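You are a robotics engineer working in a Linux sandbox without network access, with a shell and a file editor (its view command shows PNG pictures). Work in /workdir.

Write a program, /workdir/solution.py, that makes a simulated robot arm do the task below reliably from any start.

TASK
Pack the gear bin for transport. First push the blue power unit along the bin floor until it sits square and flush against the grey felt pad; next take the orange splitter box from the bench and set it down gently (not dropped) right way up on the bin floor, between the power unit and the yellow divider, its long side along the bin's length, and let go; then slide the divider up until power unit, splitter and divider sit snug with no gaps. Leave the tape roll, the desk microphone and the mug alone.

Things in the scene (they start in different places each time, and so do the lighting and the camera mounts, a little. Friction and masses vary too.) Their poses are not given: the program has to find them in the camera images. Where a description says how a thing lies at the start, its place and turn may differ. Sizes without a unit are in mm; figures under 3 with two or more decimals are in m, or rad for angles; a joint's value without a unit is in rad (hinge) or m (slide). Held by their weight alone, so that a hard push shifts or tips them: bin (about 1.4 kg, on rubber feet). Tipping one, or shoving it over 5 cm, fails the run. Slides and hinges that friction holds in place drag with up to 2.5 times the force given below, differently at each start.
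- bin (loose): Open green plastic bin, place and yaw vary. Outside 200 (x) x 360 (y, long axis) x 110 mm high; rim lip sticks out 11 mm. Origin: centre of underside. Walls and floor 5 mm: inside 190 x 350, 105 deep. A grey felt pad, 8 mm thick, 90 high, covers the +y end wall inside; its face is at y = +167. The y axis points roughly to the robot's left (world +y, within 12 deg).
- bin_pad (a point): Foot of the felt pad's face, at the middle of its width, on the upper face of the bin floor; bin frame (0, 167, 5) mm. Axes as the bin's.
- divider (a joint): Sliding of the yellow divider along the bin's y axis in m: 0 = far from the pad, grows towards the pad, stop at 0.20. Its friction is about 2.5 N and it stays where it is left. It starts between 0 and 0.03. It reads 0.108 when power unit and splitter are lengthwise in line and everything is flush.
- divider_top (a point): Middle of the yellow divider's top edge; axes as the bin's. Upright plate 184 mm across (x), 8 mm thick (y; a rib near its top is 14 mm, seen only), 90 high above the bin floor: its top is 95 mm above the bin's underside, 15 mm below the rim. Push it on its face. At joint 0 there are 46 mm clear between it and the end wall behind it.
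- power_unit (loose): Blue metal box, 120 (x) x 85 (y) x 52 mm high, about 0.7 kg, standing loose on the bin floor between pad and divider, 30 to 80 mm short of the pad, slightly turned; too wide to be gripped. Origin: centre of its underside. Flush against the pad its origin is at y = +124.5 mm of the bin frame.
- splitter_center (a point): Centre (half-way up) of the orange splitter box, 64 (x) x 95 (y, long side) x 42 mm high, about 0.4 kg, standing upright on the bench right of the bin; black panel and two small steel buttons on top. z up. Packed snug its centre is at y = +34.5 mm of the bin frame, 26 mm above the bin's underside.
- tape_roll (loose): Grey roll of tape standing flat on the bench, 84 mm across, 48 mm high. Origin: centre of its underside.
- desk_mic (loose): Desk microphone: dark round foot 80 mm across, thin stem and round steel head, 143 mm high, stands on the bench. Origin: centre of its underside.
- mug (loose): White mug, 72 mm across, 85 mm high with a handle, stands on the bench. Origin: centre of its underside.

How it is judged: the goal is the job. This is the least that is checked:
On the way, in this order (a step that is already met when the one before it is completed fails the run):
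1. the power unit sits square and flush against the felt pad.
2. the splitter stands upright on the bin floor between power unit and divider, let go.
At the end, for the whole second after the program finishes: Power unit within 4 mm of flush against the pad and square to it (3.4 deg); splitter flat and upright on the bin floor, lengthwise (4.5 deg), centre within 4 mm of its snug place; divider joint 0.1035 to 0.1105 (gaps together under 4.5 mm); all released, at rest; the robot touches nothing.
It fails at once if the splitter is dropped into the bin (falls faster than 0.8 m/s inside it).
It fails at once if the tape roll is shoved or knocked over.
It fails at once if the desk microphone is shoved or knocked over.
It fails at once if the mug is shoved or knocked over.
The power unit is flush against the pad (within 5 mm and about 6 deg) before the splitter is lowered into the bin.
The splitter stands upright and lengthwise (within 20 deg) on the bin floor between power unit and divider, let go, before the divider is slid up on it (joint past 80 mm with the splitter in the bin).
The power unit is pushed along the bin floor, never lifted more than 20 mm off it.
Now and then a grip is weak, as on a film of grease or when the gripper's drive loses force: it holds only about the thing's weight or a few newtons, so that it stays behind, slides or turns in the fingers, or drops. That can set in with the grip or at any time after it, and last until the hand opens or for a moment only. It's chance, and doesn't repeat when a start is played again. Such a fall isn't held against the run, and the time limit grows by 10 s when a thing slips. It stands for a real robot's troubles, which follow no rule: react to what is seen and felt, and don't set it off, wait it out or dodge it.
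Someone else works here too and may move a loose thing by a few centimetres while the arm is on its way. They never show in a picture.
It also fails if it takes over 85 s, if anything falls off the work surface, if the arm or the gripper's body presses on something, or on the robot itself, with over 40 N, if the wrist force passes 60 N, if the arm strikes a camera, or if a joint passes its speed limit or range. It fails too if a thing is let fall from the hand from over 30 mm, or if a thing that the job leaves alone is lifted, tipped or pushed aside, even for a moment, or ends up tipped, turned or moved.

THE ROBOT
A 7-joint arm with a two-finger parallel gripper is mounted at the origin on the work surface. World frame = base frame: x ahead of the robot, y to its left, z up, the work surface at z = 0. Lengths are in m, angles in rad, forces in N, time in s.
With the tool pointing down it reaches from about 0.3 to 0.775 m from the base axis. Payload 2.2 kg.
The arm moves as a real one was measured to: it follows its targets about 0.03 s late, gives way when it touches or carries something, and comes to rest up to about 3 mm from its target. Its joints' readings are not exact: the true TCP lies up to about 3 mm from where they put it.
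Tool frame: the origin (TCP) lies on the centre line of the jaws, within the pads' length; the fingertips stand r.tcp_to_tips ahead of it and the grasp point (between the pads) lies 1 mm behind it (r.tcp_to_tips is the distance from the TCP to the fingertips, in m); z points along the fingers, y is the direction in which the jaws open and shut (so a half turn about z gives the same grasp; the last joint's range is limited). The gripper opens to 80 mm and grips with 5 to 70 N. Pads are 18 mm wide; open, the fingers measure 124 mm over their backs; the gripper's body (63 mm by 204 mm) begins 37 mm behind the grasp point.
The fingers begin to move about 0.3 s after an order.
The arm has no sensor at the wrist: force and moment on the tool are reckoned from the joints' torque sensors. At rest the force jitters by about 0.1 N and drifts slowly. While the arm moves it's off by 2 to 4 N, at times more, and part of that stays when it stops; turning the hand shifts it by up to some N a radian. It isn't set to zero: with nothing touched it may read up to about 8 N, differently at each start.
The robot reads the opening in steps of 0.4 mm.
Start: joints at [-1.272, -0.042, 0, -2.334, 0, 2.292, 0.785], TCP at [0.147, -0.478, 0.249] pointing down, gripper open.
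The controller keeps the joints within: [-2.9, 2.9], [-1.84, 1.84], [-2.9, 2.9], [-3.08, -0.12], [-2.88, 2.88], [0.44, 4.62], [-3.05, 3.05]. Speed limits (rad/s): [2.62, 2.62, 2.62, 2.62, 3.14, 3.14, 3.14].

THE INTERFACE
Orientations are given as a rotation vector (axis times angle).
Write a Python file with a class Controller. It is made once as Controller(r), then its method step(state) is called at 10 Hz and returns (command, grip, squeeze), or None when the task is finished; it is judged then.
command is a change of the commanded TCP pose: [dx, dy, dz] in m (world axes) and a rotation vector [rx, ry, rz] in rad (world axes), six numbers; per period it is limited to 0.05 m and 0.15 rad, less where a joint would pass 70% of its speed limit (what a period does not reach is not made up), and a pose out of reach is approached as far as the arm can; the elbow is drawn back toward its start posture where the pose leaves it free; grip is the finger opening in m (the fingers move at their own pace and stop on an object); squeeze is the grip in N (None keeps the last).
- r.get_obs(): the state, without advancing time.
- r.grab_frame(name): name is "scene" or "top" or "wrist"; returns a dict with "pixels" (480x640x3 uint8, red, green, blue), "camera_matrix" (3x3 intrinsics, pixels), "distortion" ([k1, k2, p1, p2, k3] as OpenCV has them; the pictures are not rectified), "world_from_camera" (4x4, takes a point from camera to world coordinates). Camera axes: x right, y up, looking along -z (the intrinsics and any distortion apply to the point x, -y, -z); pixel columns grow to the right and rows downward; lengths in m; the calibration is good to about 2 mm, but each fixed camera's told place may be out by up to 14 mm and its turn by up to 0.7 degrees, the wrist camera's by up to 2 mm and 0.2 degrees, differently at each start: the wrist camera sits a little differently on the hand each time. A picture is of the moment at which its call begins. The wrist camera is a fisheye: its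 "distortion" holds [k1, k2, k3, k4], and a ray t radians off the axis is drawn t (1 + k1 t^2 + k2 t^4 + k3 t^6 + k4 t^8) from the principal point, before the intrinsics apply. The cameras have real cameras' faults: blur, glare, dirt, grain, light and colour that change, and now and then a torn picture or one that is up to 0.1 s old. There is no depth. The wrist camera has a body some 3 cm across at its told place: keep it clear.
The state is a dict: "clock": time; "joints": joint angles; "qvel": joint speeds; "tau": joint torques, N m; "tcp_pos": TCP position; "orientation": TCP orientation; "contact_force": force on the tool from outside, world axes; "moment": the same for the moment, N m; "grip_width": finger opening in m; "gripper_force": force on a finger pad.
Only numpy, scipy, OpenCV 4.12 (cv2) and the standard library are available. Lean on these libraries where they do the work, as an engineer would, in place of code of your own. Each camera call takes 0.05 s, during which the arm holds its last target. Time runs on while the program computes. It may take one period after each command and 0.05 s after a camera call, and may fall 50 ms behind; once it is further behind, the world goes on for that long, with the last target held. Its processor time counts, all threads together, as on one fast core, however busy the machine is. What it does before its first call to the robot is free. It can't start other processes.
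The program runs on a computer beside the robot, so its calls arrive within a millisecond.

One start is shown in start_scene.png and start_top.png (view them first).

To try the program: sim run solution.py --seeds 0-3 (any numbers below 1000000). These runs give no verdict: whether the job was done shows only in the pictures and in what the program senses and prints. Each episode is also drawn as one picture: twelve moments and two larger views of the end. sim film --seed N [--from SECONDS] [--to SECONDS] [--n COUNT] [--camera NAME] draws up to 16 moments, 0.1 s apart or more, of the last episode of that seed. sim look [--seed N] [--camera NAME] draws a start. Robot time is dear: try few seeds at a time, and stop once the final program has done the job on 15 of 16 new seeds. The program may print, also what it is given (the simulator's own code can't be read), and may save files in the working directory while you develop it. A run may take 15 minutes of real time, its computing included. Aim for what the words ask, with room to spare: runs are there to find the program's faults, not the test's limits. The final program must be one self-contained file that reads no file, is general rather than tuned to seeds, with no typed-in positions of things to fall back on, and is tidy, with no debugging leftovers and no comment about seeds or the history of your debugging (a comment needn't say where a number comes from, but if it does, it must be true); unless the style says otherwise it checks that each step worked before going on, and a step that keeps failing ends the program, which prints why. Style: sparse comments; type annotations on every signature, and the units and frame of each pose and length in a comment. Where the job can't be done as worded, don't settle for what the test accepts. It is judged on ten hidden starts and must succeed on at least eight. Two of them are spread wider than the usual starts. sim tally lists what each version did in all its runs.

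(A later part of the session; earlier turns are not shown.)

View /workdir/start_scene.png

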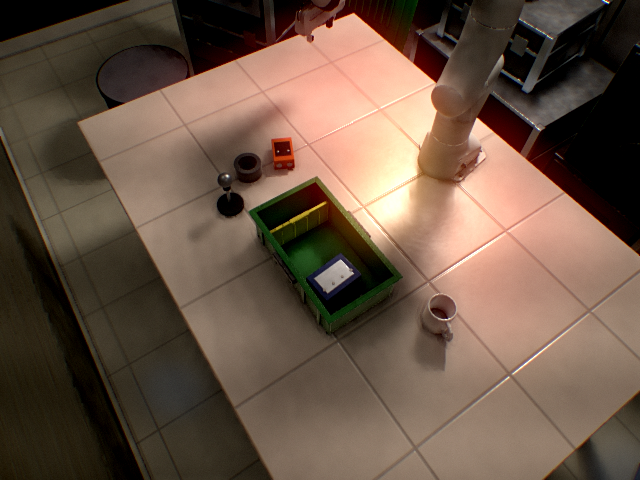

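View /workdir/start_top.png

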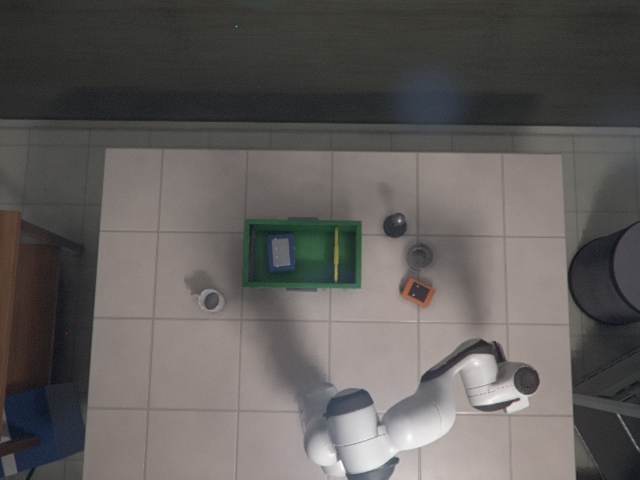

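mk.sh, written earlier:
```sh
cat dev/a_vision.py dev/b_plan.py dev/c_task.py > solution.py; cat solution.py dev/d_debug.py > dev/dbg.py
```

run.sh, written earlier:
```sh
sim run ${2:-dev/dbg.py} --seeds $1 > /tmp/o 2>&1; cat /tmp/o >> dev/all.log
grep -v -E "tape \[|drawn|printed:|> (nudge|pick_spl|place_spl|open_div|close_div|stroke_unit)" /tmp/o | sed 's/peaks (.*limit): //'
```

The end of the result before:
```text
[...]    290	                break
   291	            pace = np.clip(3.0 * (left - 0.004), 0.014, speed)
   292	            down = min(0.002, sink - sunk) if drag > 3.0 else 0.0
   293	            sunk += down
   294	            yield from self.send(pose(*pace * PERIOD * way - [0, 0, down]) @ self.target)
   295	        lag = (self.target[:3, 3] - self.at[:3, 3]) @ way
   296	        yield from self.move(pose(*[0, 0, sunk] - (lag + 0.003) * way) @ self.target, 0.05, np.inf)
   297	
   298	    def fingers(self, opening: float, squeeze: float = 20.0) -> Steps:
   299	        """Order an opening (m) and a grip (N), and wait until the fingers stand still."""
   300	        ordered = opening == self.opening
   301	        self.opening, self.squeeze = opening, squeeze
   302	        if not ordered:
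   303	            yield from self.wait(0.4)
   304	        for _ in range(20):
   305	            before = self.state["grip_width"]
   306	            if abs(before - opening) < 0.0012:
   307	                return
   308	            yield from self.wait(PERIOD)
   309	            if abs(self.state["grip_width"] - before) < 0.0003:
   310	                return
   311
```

```bash
cd /workdir; PYTHONPATH=dev python3 - <<'E'
from sub import *
sub('dev/b_plan.py',("""    held = (np.abs(last_joint) + np.abs(poses[:, 2, 0]) < 2.8) & (np.abs(np.hypot(x, y) - 0.54) < 0.24)
    held &= poses[:, 0, 0] > -0.85
    return np.where(held,""","""    reachable = (np.abs(last_joint) + np.abs(poses[:, 2, 0]) < 2.8) & (poses[:, 0, 0] > -0.85)
    reachable &= np.abs(np.hypot(x, y) - 0.54) < 0.24
    return np.where(reachable,"""),
("GRASP_OPENING = 0.078  # m","GRASP_OPENING = 0.078  # m"),
("# of the splitter, so that the hand fits between the bin's walls","# splitter's yaw in the bin frame at which the hand fits in the bin"),
("PLACE_Y = 0.016  # m, bin frame","PLACE_Y = 0.016  # m, bin frame: where the splitter's centre is set down"),
("NUDGE_Z = FLOOR_Z + SPLITTER_SIZE[2] - 0.014  # m, bin frame","NUDGE_Z = FLOOR_Z + SPLITTER_SIZE[2] - 0.014  # m, bin frame: fingertip height for turning it"),
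("UPRIGHT_GRASPS = ","# Gripping a little off centre leaves the splitter off the bin's middle, with room to be turned.\nUPRIGHT_GRASPS = "))
sub('dev/c_task.py',("""            print("Packed.")
""","""            pass
"""),("""        except StopIteration:
            pass
        except Failure as failure:
            print(f"Stopped: {failure}.")
        return None
""","""        except StopIteration:
            return None
        except Failure as failure:
            print(f"Stopped: {failure}.")
            return None
"""),
("""- y) < 0.0025):
                return
""","""- y) < 0.0025):
                print(f"Packed, as measured in the bin frame: power unit y {self.unit[1]:.4f} m, "
                      f"yaw {self.unit[2]:.3f} rad; splitter y {y:.4f} m, yaw {turn:.3f} rad; "
                      f"divider joint {self.divider:.4f} m.")
                return
"""),
("""            def at(y: float, z: float = 0.042 + 0.2 * (arm.opening / 2 + 0.005)) -> Array:
""","""            def at(y: float, z: float = 0.043 + 0.1 * arm.opening) -> Array:
                \"\"\"World hand pose for fingertips at `y`, `z` (m, bin frame).\"\"\"
"""),
("""            back = arm.opening / 2 + 0.0195
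""","""            back = arm.opening / 2 + 0.0195  # m from the hand's origin to the face it pushes
"""),
("""            if back > 0.035:
""","""            if back > 0.035:  # any closer and the hand's body would reach the pad first
"""),
("""        back = arm.opening / 2 + 0.014
""","""        back = arm.opening / 2 + 0.014  # m from the hand's origin to the face it pushes
"""),
("""        def at(z: float) -> Array:
            return pose(z=surface""","""        def at(z: float) -> Array:
            \"\"\"World hand pose with the fingertips `z` (m) above the surface.\"\"\"
            return pose(z=surface"""),
("""z: float = 0.081) -> Array:
""","""z: float = 0.081) -> Array:
            \"\"\"World hand pose touching the divider at `joint` (m), at height `z` (m, bin frame).\"\"\"
"""),
("""        def fit_from(slid: float, swung: float) -> Fit:
""","""        def fit_from(slid: float, swung: float) -> Fit:
            \"\"\"Starts `slid` (m) down the fingers and `swung` (rad) about the jaws' axis.\"\"\"
"""),
("""        slip = np.abs(apply(held @ np.linalg.inv(lifted), SPLITTER.points) - SPLITTER.points).max(axis=0)
""","""        moved = apply(held @ np.linalg.inv(lifted), SPLITTER.points) - SPLITTER.points
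        slip = np.abs(moved).max(axis=0)
"""),
("""        fit, view = yield from self.see("fallen splitter", lambda v: v.locate(SPLITTER, near, 0.19, 1.6))
""","""        fit, view = yield from self.see("fallen splitter",
                                        lambda v: v.locate(SPLITTER, near, 0.19, 1.6))
"""),
("the splitter slipped and has not landed upright on the bench or the bin floor","the splitter slipped and stands neither on the bench nor on the bin floor"),
("""        yield from arm.move(self.bin @ hand(0, start, 0.081), 0.1, limit=9.0)
        home = self.divider_face - self.divider + back + 0.002
        yield from arm.press(self.bin @ hand(0, home, 0.081), 0.04, 12.0, beyond=0.0, sink=0.007)
        yield from arm.move(self.bin @ hand(0, home + 0.015, OVER_RIM), limit=np.inf)
""","""        if (yield from arm.move(self.bin @ hand(0, start, 0.081), 0.1, limit=9.0)):
            home = self.divider_face - self.divider + back + 0.002
            yield from arm.press(self.bin @ hand(0, home, 0.081), 0.04, 12.0, beyond=0.0, sink=0.007)
        yield from arm.move(self.bin @ pose(0, 0.012, 0.011) @ np.linalg.inv(self.bin) @ arm.target)
"""))
E
sh dev/mk.sh; (cat dev/dbg.py; echo; echo "UPRIGHT_GRASPS[1][:4] += 0.05; LEANING_GRASPS[1][:len(LEANING_GRASPS[1])//2] += 0.05") > dev/flip.py; sh dev/run.sh 23,13 dev/flip.py; python3 dev/clr.py 33 34; python3 -m pyflakes solution.py 2>&1 | head
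```

```text
seed 23: ran (50.21 s, 0.51 s of it while the program computed)
  {'wrist_N': 14.27, 'joint_speed': 0.63}; upsets: ['splitter was moved 27 mm at 8.5 s']
      3.3 bin [507.5  58.4  -8.7] z 0.6 unit [ 4.8 87.7 -4.4] div 24.4
     12.3 bin [507.5  58.5  -8.7] z 0.9 unit [  3.3 124.5  -0.2] div -1.4
     14.3 grasp [10. 18. 90. -0.] room -21.0
     14.3 grasp [-27.5  27.2  90.   29.8] room 12.4
     19.8 closed True [ 550.8 -234.4   -2.6] w 63.6
     19.8 > shift_splitter
     22.9 grasp [ 5. 18. 90. -0.] room 2.7
     22.9 grasp [-8. 21. 90. -0.] room 15.7
     25.8 weak fit splitter 0.65 frame 10
     27.1 closed True [ 474.  -230.5   -2.3] w 63.6
     27.1 > shift_splitter
     27.8 MOVE STOPPED [-12.9   0.6  -4. ] 0.063595
     29.4 grasp [ 5. 18. 90. -0.] room 2.3
     29.4 grasp [-8. 21. 90. -0.] room 15.3
     30.8 weak fit splitter 0.64 frame 13
     32.1 closed True [ 475.2 -231.5   -1.9] w 63.6
     32.1 > shift_splitter
     34.2 grasp [ 5. 18. 90. -0.] room 1.7
     34.2 grasp [-8. 21. 90. -0.] room 14.7
     35.6 weak fit splitter 0.63 frame 16
     37.0 closed True [ 475.6 -230.9   -1.5] w 63.6
     37.0 > shift_splitter
     39.0 grasp [ 5. 18. 90. -0.] room 1.2
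     39.0 grasp [-8. 21. 90. -0.] room 14.2
     40.5 weak fit splitter 0.63 frame 19
     41.9 closed True [ 476.  -230.6   -1.2] w 63.6
     41.9 > shift_splitter
     44.0 grasp [ 5. 18. 90. -0.] room 1.1
     44.0 grasp [-8. 21. 90. -0.] room 14.1
     45.4 weak fit splitter 0.64 frame 22
     46.7 closed True [ 477.3 -230.7   -1.3] w 63.6
     46.7 > shift_splitter
    Stopped: cannot get a grip on the splitter.
     48.8 log data/r_34.pkl
seed 13: ran (38.81 s, 0.31 s of it while the program computed)
  {'wrist_N': 8.4, 'joint_speed': 0.38}; upsets: ['splitter was moved 32 mm at 14.2 s']
      4.0 bin [591.4 207.1  -5.3] z 0.5 unit [-13.1  92.4  -7.3] div 28.8
     12.8 bin [591.3 206.5  -5.3] z 0.6 unit [-16.3 124.4  -0. ] div -0.9
     15.5 grasp [10. 18. 90. -0.] room -21.0
     15.5 grasp [ 29.7  21.3  90.  -14.9] room 14.1
     21.9 closed True [ 599.1 -375.2   22.3] w 63.6
     21.9 > shift_splitter
     24.9 grasp [10. 18. 90. -0.] room 27.7
     27.0 closed False [ 613.6 -351.4    2.1] w 77.8
     28.0 grasp [10. 18. 90. -0.] room 28.1
     29.4 closed False [ 613.6 -351.4    2. ] w 77.8
     30.3 grasp [10. 18. 90. -0.] room 28.1
     31.8 closed False [ 613.6 -351.6    2.1] w 77.8
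     32.6 grasp [10. 18. 90. -0.] room 28.9
     34.2 closed False [ 613.6 -351.4    2.1] w 77.8
     35.1 grasp [10. 18. 90. -0.] room 28.9
     36.5 closed False [ 613.6 -351.4    2.1] w 77.8
    Stopped: cannot get a grip on the splitter.
     37.5 log data/r_33.pkl
2 run
33 {'cam': (64.7, 10.4), 'body': (11.9, 7.8), 'fing': (54.7, 11.2)} q7 -1.45 1.68
34 {'cam': (52.9, 5.6), 'body': (10.9, 7.4), 'fing': (54.7, 10.6)} q7 -1.67 1.74
```

```bash
cd /workdir; grep "tape \[" /tmp/o; python3 dev/f.py 34 26.9 28.3; cat > dev/t9.py <<'E'
import sys,pickle;sys.path.insert(0,'.')
from solution import *
np.set_printoptions(precision=1,suppress=True,linewidth=170)
rows=[]
for n,tt in((33,26),(33,26.9),(34,14.3),(34,24.4),(34,25.7),(34,29.3)):
    L=pickle.load(open(f'data/r_{n}.pkl','rb'))
    t,cam,f,bl,B,S,at=min(L['frames'],key=lambda x:abs(x[0]-tt)); v=View(f,bl)
    fit=v.locate(SPLITTER,S,.04,.5);g=v.fit(SPLITTER,lambda q:pose(q[0],q[1],q[3],q[2]),np.r_[fit.values,0]);print(t,planar(S)*[1e3,1e3,57],planar(fit.at)*[1e3,1e3,57],fit.support,g.values*[1e3,1e3,57,1e3],g.support)
    p=v.around(SPLITTER,fit.at,.01,480);im=np.ascontiguousarray(p.rgb[...,::-1]*(.6+.4*p.seen[...,None])).astype('u1')
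    for q in p.project(apply(fit.at,p.outline(SPLITTER,fit.at)[0])): cv2.circle(im,tuple(np.round(q).astype(int)),1,(255,255,0),-1)
    rows.append(np.hstack([f['pixels'][...,::-1],cv2.resize(im,(480,480))]))
cv2.imwrite('m.png',np.vstack([np.hstack(rows[k:k+2]) for k in(0,2,4)]))
E
python3 dev/t9.py
```

View /workdir/m.png

```text
     14.3    tape [ 527.4 -383.4] mic [ 631.4 -237.4] splitter [ 549.7 -234.4]
     17.4    tape [ 527.4 -383.4] mic [ 633.4 -239.4] splitter [ 551.7 -234.7]
     22.9    tape [ 527.4 -383.4] mic [ 633.4 -239.4] splitter [ 475.5 -231.8]
     24.4    tape [ 527.4 -383.4] mic [ 633.4 -239.4] splitter [ 474.6 -230.7]
     29.4    tape [ 527.4 -383.4] mic [ 633.4 -239.4] splitter [ 475.8 -231.6]
     29.6    tape [ 527.4 -383.4] mic [ 633.4 -239.4] splitter [ 475.8 -231.3]
     34.2    tape [ 527.4 -383.4] mic [ 633.4 -239.4] splitter [ 476.3 -231.2]
     34.5    tape [ 527.4 -383.4] mic [ 633.4 -237.4] splitter [ 476.2 -230.8]
     39.0    tape [ 527.4 -383.4] mic [ 633.4 -237.4] splitter [ 476.6 -230.8]
     39.3    tape [ 527.4 -383.4] mic [ 633.4 -237.4] splitter [ 476.6 -230.6]
     44.0    tape [ 527.4 -383.4] mic [ 633.4 -237.4] splitter [ 478.  -230.7]
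     44.2    tape [ 527.4 -383.4] mic [ 633.4 -237.4] splitter [ 477.9 -230.8]
     48.8    tape [ 527.4 -383.4] mic [ 633.4 -237.4] splitter [ 478.3 -230.2]
     15.5    tape [ 462.9 -259.1] mic [ 512.9 -427.1] splitter [ 598.6 -378.8]
     19.0    tape [ 464.9 -257.1] mic [ 514.9 -419.1] splitter [ 599.5 -374.1]
     24.9    tape [ 464.9 -257.1] mic [ 514.9 -419.1] splitter [ 613.8 -343.4]
     25.9    tape [ 464.9 -257.1] mic [ 514.9 -419.1] splitter [ 614.1 -344.9]
     28.0    tape [ 464.9 -257.1] mic [ 514.9 -419.1] splitter [ 614.2 -344.9]
     28.2    tape [ 464.9 -257.1] mic [ 514.9 -419.1] splitter [ 614.2 -345. ]
     30.3    tape [ 464.9 -257.1] mic [ 514.9 -419.1] splitter [ 614.2 -344.9]
     30.6    tape [ 464.9 -257.1] mic [ 514.9 -419.1] splitter [ 614.2 -345. ]
     32.6    tape [ 464.9 -257.1] mic [ 514.9 -421.1] splitter [ 614.2 -344.9]
     33.0    tape [ 464.9 -257.1] mic [ 514.9 -421.1] splitter [ 614.2 -345. ]
     35.1    tape [ 464.9 -257.1] mic [ 514.9 -421.1] splitter [ 614.2 -344.9]
     35.4    tape [ 464.9 -257.1] mic [ 514.9 -421.1] splitter [ 614.2 -344.9]
     37.5    tape [ 464.9 -257.1] mic [ 514.9 -421.1] splitter [ 614.2 -344.9]
26.9 [  11.6 -298.8   21. ] [ 0.4 -0.8  0.2] [-12.9  -1.2   0.2] w71.9 0
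27.1 [  11.6 -298.8   21. ] [ 0.3 -0.9  0.2] [-12.6  -1.5  -1.8] w63.6 50
27.1 [  11.6 -298.8   21. ] [ 0.3 -0.9  0.1] [-12.9  -1.    0.8] w63.6 50
27.2 [  11.6 -298.8   23. ] [ 0.3 -0.9 -1.8] [-12.2  -1.6  -2.7] w63.6 50
27.4 [  11.6 -298.8   25. ] [ 0.4 -0.9 -3.5] [-12.4  -1.1  -4.8] w63.6 50
27.4 [  13.3 -299.7   25. ] [-0.9 -0.1 -2.3] [-12.4  -1.   -4.6] w63.6 50
27.6 [  13.3 -299.7   23. ] [-0.5 -0.6 -0. ] [-12.2  -1.2  -4.2] w63.6 50
27.6 [  13.3 -299.7   21. ] [-1.4 -0.5  0.1] [-24.2   1.4  26.6] w63.6 50
27.8 [  13.3 -299.7   23. ] [-0.8 -0.6 -1.7] [-12.8  -1.4  -4. ] w63.6 50
27.9 [  13.3 -299.7   23. ] [-0.5 -0.5 -1.5] [-12.3  -1.4  -4.3] w64.0 20
27.9 [  13.3 -299.7   23. ] [-0.5 -0.6 -1.5] [-12.5  -1.6  -4.4] w64.0 20
28.1 [  13.3 -299.7   23. ] [-0.5 -0.6 -1.5] [-12.3  -1.6  -4.2] w64.0 20
28.1 [  13.3 -299.7   23. ] [ 0.5 -0.9 -0.6] [-12.4  -1.4  -0.2] w69.9 0
28.2 [  13.3 -299.7   23. ] [ 0.9 -1.   0.1] [-12.1  -1.6  -0.5] w76.6 0

25.875 [ 613.8 -343.4    2.1] [ 614.1 -344.9    2. ] 0.8803418803418803 [ 614.1 -344.7    2.     1. ] 0.8632478632478633
27.025 [ 614.1 -344.9    2. ] [ 613.6 -351.4    2. ] 0.8536585365853658 [ 613.6 -351.2    2.1    1.2] 0.8536585365853658
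14.3167 [ 527.4 -261.4   -1.8] [ 549.7 -234.2   -2.5] 0.9576271186440678 [ 549.5 -235.2   -2.4    4.5] 1.0
24.35 [ 475.5 -231.8   -1.9] [ 474.6 -230.7   -1.8] 1.0 [ 474.7 -230.2   -1.8    2. ] 0.9401709401709402
25.8 [ 474.6 -230.7   -1.8] [ 474.  -230.5   -2.3] 0.646551724137931 [ 472.6 -233.7   -2.3   -2.6] 0.6120689655172413
29.35 [ 475.5 -231.8   -1.9] [ 475.8 -231.6   -1.5] 1.0 [ 475.9 -231.2   -1.4    1.7] 0.9658119658119658
```

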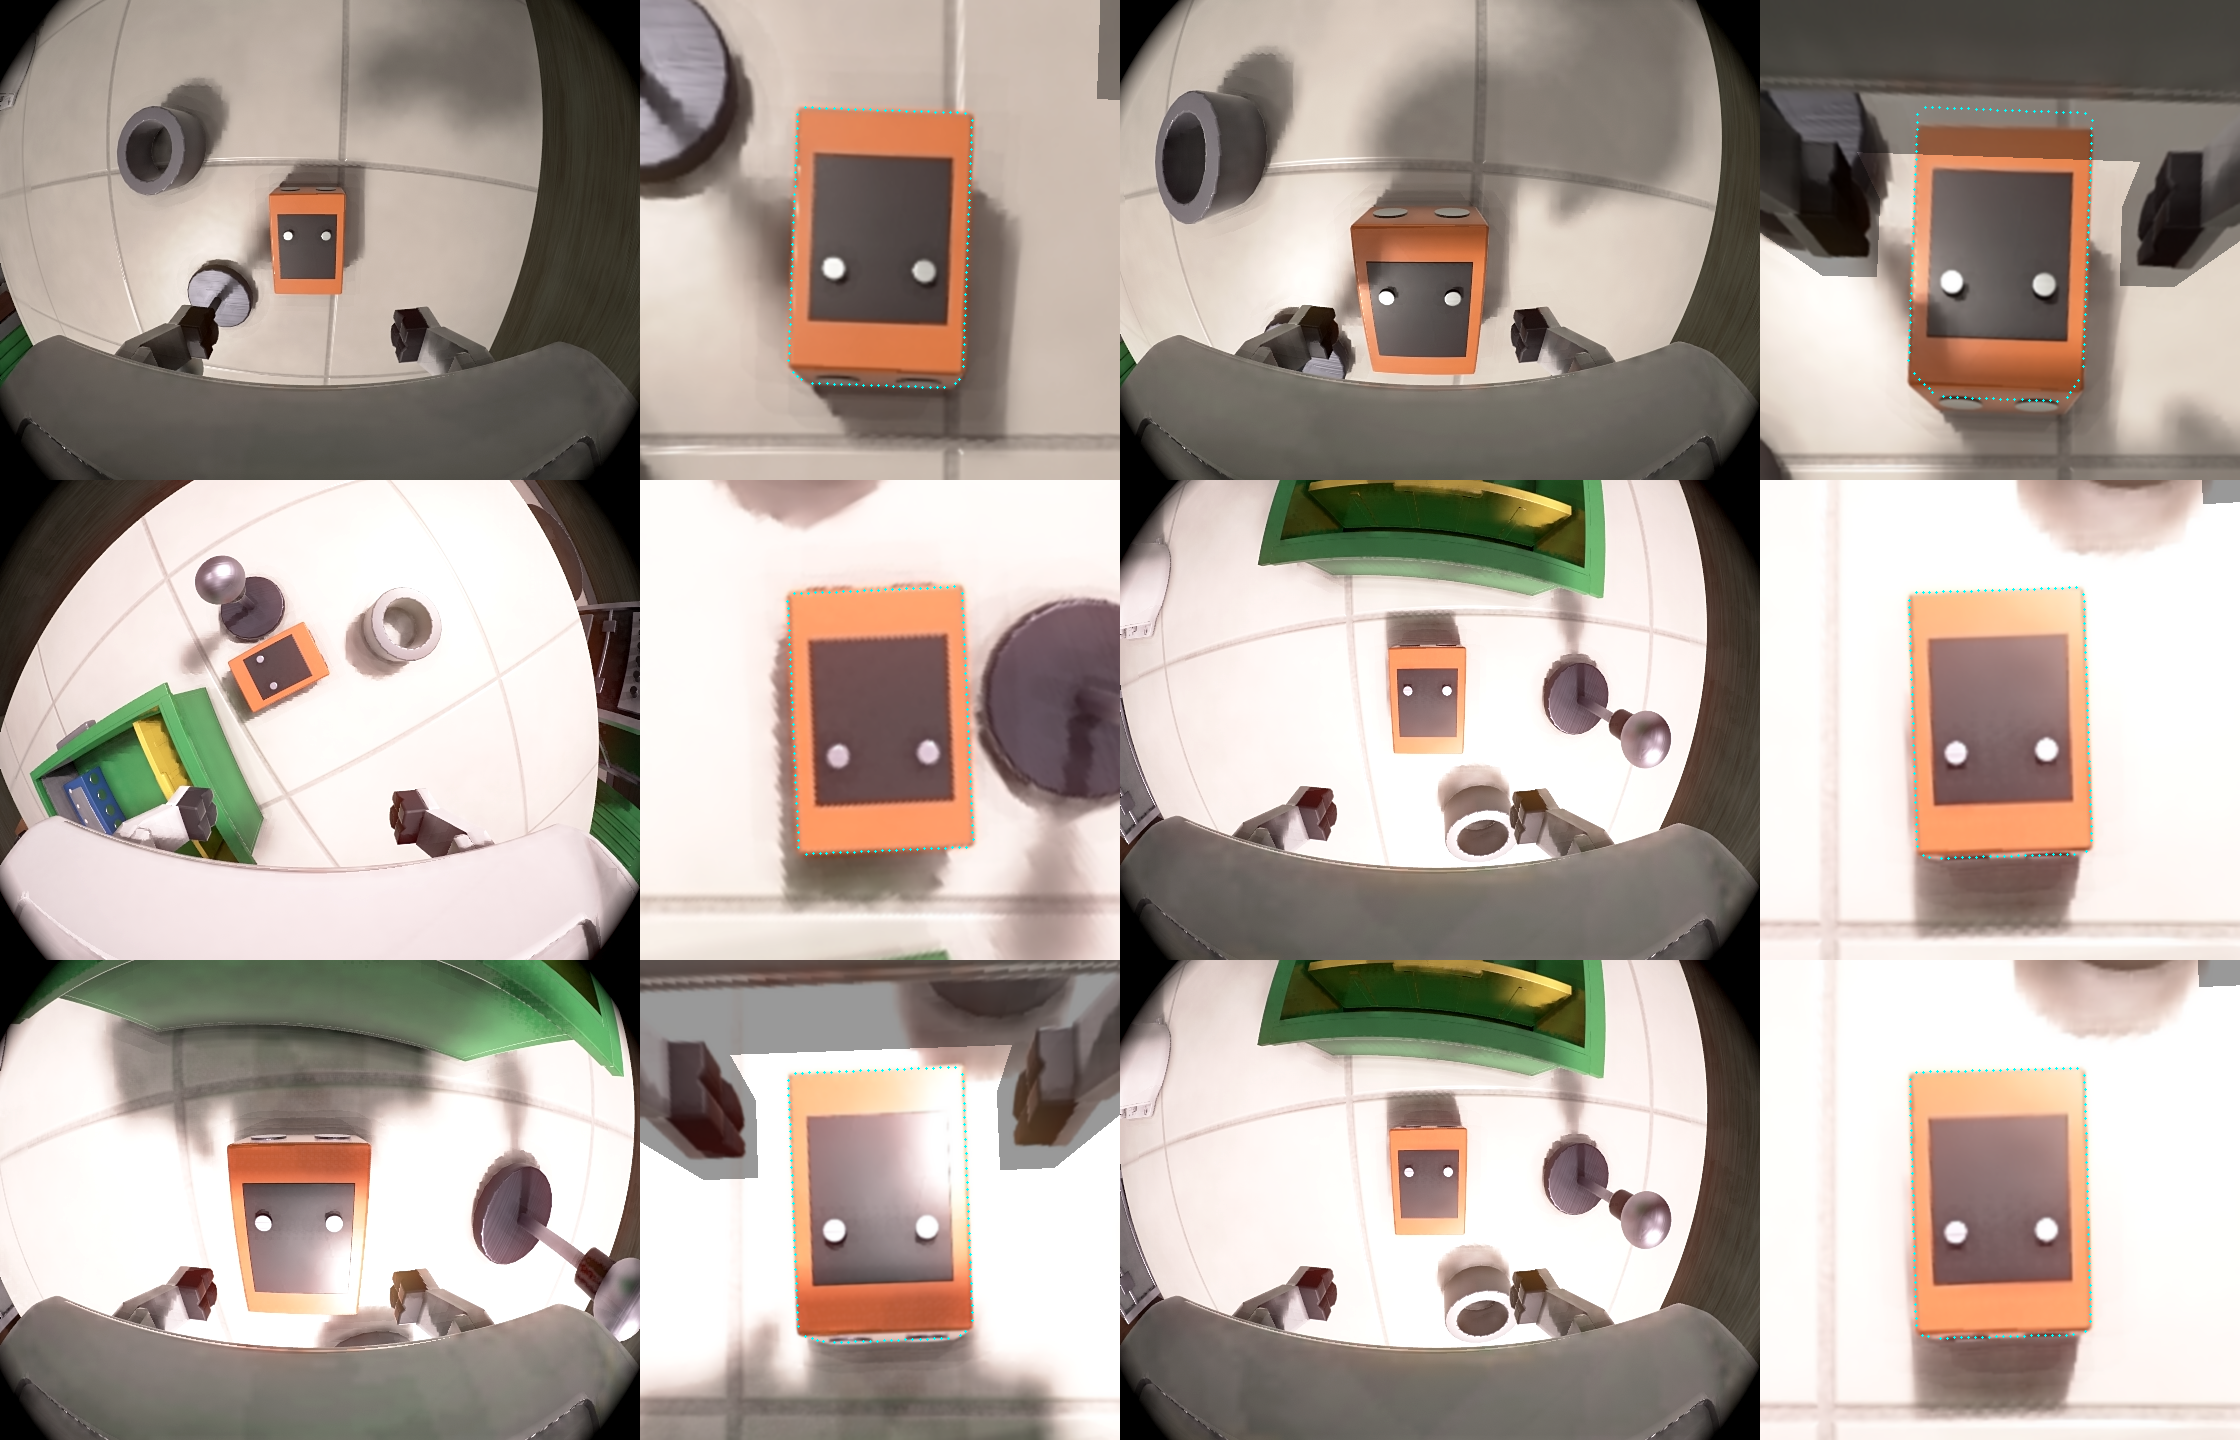

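```bash
cd /workdir; PYTHONPATH=dev python3 - <<'E'
from sub import *
sub('dev/c_task.py',("""        self.splitter = planned @ pose(x, y, 0, turn)
        if np.hypot(x, y) > 0.006 or abs(turn) > 0.05:
            return False
""","""        if abs(x) > 0.006 or abs(y) > 0.012 or abs(turn) > 0.06:
            return False
        self.splitter = planned @ pose(x, yaw=turn)  # from this near, its ends do not show well
"""),
("        yield from arm.move(pose(z=-0.004) @ arm.target, 0.03)\n","        yield from arm.wait(0.2)\n        yield from arm.slide(pose(z=-0.006) @ arm.target, 0.01, arm.force, 4.0)\n"))
sub('dev/a_vision.py',("        self.mic_votes += self.rings(view, MIC_FOOT_HEIGHT, (MIC_FOOT_RADIUS,), True)\n","        for z in (0.0, MIC_FOOT_HEIGHT):  # the foot's near and far outline\n            self.mic_votes += 0.6 * self.rings(view, z, (MIC_FOOT_RADIUS,), True)\n"))
E
cp solution.py /tmp/old.py; sh dev/mk.sh; cat > dev/t10.py <<'E'
import sys,pickle;sys.path[:0]=['.','/tmp']
import solution as N, old as O, numpy as np
np.set_printoptions(precision=0,suppress=True,linewidth=170)
for n in sys.argv[1:]:
  L=pickle.load(open(f'data/r_{n}.pkl','rb'));F=L['frames']
  idx=[i for i,x in enumerate(F) if x[1]=='wrist' and (np.linalg.inv(x[4])@x[6])[1,3]<-.15 and x[6][2,3]>.16][:2]
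  S=F[idx[1]][5];B=F[idx[0]][4];o=[]
  for M in (O,N):
    c=M.Clutter(S[:2,3])
    for i in idx:
        c.add(M.View(*F[i][2:4]).without(M.apply(S,M.SPLITTER.points),M.apply(B,M.BIN.points)));o.append(c.places()[1]*1e3)
  print(n,*o,'%.2f'%c.mic_votes.max())
E
python3 dev/t10.py 5 6 9 10 11 13 14 15 16 17 18 19 20 21 22 23 24 33 34
(cat dev/dbg.py; echo; echo "UPRIGHT_GRASPS[1][:4] += 0.05; LEANING_GRASPS[1][:len(LEANING_GRASPS[1])//2] += 0.05") > dev/flip.py; sh dev/run.sh 13 dev/flip.py; sh dev/run.sh 23;  python3 dev/clr.py 35 36
```

```text
5 [ 592. -209.] [ 590. -211.] [ 592. -209.] [ 590. -211.] 1.55
6 [ 441. -204.] [ 441. -204.] [ 439. -204.] [ 441. -204.] 1.52
9 [ 653. -253.] [ 653. -255.] [ 655. -253.] [ 655. -253.] 1.43
10 [ 429. -278.] [ 429. -280.] [ 427. -278.] [ 429. -278.] 1.64
11 [ 449. -209.] [ 449. -209.] [ 447. -209.] [ 447. -209.] 1.68
13 [ 624. -241.] [ 622. -243.] [ 626. -241.] [ 628. -241.] 1.78
14 [ 529. -380.] [ 529. -380.] [ 529. -380.] [ 529. -380.] 1.51
15 [ 502. -215.] [ 502. -215.] [ 498. -217.] [ 500. -215.] 1.65
16 [ 480. -257.] [ 480. -259.] [ 478. -255.] [ 478. -257.] 1.51
17 [ 476. -421.] [ 476. -421.] [ 476. -421.] [ 476. -421.] 1.46
18 [ 494. -234.] [ 494. -236.] [ 492. -232.] [ 492. -232.] 1.51
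19 [ 567. -397.] [ 567. -397.] [ 567. -397.] [ 567. -397.] 1.16
20 [ 450. -212.] [ 452. -214.] [ 450. -210.] [ 452. -212.] 1.31
21 [ 641. -199.] [ 641. -199.] [ 641. -197.] [ 641. -199.] 1.58
22 [ 735. -182.] [ 733. -182.] [ 735. -180.] [ 733. -182.] 1.56
23 [ 581. -244.] [ 581. -244.] [ 581. -244.] [ 581. -244.] 1.25
24 [ 445. -237.] [ 445. -237.] [ 445. -237.] [ 445. -237.] 1.59
33 [ 513. -427.] [ 515. -419.] [ 513. -427.] [ 515. -419.] 1.02
34 [ 632. -238.] [ 634. -238.] [ 634. -238.] [ 636. -238.] 1.67
seed 13: ran (63.47 s, 0.72 s of it while the program computed)
  {'wrist_N': 11.43, 'joint_speed': 0.49}; upsets: ['splitter was moved 32 mm at 14.5 s']
      4.0 bin [591.4 207.1  -5.3] z 0.5 unit [-13.1  92.4  -7.3] div 28.8
     13.1 bin [591.3 206.4  -5.3] z 0.6 unit [-16.3 124.5   0. ] div -0.9
     15.8 grasp [10. 18. 90. -0.] room -21.0
     15.8 grasp [ 28.6  21.7  90.  -22.3] room 18.7
     22.4 closed True [ 598.4 -373.4   22.2] w 63.6
     22.4 > shift_splitter
     26.0 grasp [10. 18. 90. -0.] room 25.4
     30.1 closed True [ 622.3 -370.6  -19.2] w 63.6
     31.2 held [-0.9  9.7 17.9 90.  -1.3  0. ] 
     35.0 held [-1.   9.8 17.9 90.  -1.4  0. ] 
     43.3 bin [591.4 206.2  -5.4] z 0.4 unit [-16.8 124.5   0.1] div -1.3
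     43.3    splitter [ 8.1 18.5 52.2]
     48.9 bin [591.4 206.4  -5.4] z 0.5 unit [-16.7 124.5   0.1] div -1.4
     48.9    splitter [-14.5   4.8   6.1]
     52.8 bin [591.4 206.5  -5.4] z 0.6 unit [-16.8 124.6   0.2] div -1.3
     52.8    splitter [-1.3  1.1  0.1]
     62.0 bin [591.4 206.3  -5.4] z 0.4 unit [-16.7 124.5   0.1] div 107.3
     62.0    splitter [-1.4 34.2  0.2]
    Packed, as measured in the bin frame: power unit y 0.1245 m, yaw 0.002 rad; splitter y 0.0342 m, yaw 0.003 rad; divider joint 0.1073 m.
     62.0 log data/r_35.pkl
1 run
seed 23: ran (59.23 s, 0.88 s of it while the program computed)
  {'wrist_N': 14.26, 'joint_speed': 0.7}; upsets: ['splitter was moved 27 mm at 8.5 s']
      3.3 bin [507.5  58.4  -8.7] z 0.6 unit [ 4.8 87.7 -4.4] div 24.4
     12.3 bin [507.5  58.5  -8.7] z 0.9 unit [  3.3 124.5  -0.2] div -1.4
     14.2 grasp [ 10.  18. -90.  -0.] room -21.0
     14.2 grasp [-27.5  22.2  90.   29.8] room 11.1
     19.9 closed True [ 550.8 -234.7   -2.5] w 63.6
     19.9 > shift_splitter
     23.5 grasp [ 10.  18. -90.  -0.] room 35.1
     30.5 closed True [ 472.9 -230.2   -1.9] w 63.6
     31.6 held [  0.4   9.4  17.3 -90.   -0.1   0. ] 
     34.2 held [  0.5  10.4  16.9 -90.   -0.4   0. ] 
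     39.3 bin [507.5  58.5  -8.8] z 1.0 unit [  3.1 124.7  -0.1] div -1.5
     39.3    splitter [ 8.1 16.3 53.1]
     45.0 bin [507.5  58.4  -8.7] z 1.0 unit [  3.1 124.7  -0.2] div -1.5
     45.0    splitter [-13.3   3.4  10.2]
     49.2 bin [507.4  58.5  -8.8] z 1.0 unit [  3.1 124.7  -0.1] div -1.5
     49.2    splitter [-1.  -2.6  0.6]
     57.8 bin [507.5  58.4  -8.7] z 1.0 unit [  3.1 124.7  -0.1] div 107.7
     57.8    splitter [-1.2 34.8  0.2]
    Packed, as measured in the bin frame: power unit y 0.1247 m, yaw -0.002 rad; splitter y 0.0348 m, yaw 0.004 rad; divider joint 0.1077 m.
     57.8 log data/r_36.pkl
1 run
35 {'cam': (34.0, 45.7), 'body': (4.8, 38.9), 'fing': (11.0, 44.4)} q7 -1.25 1.68
36 {'cam': (32.9, 41.6), 'body': (4.1, 37.2), 'fing': (10.7, 40.3)} q7 -1.68 1.95
```

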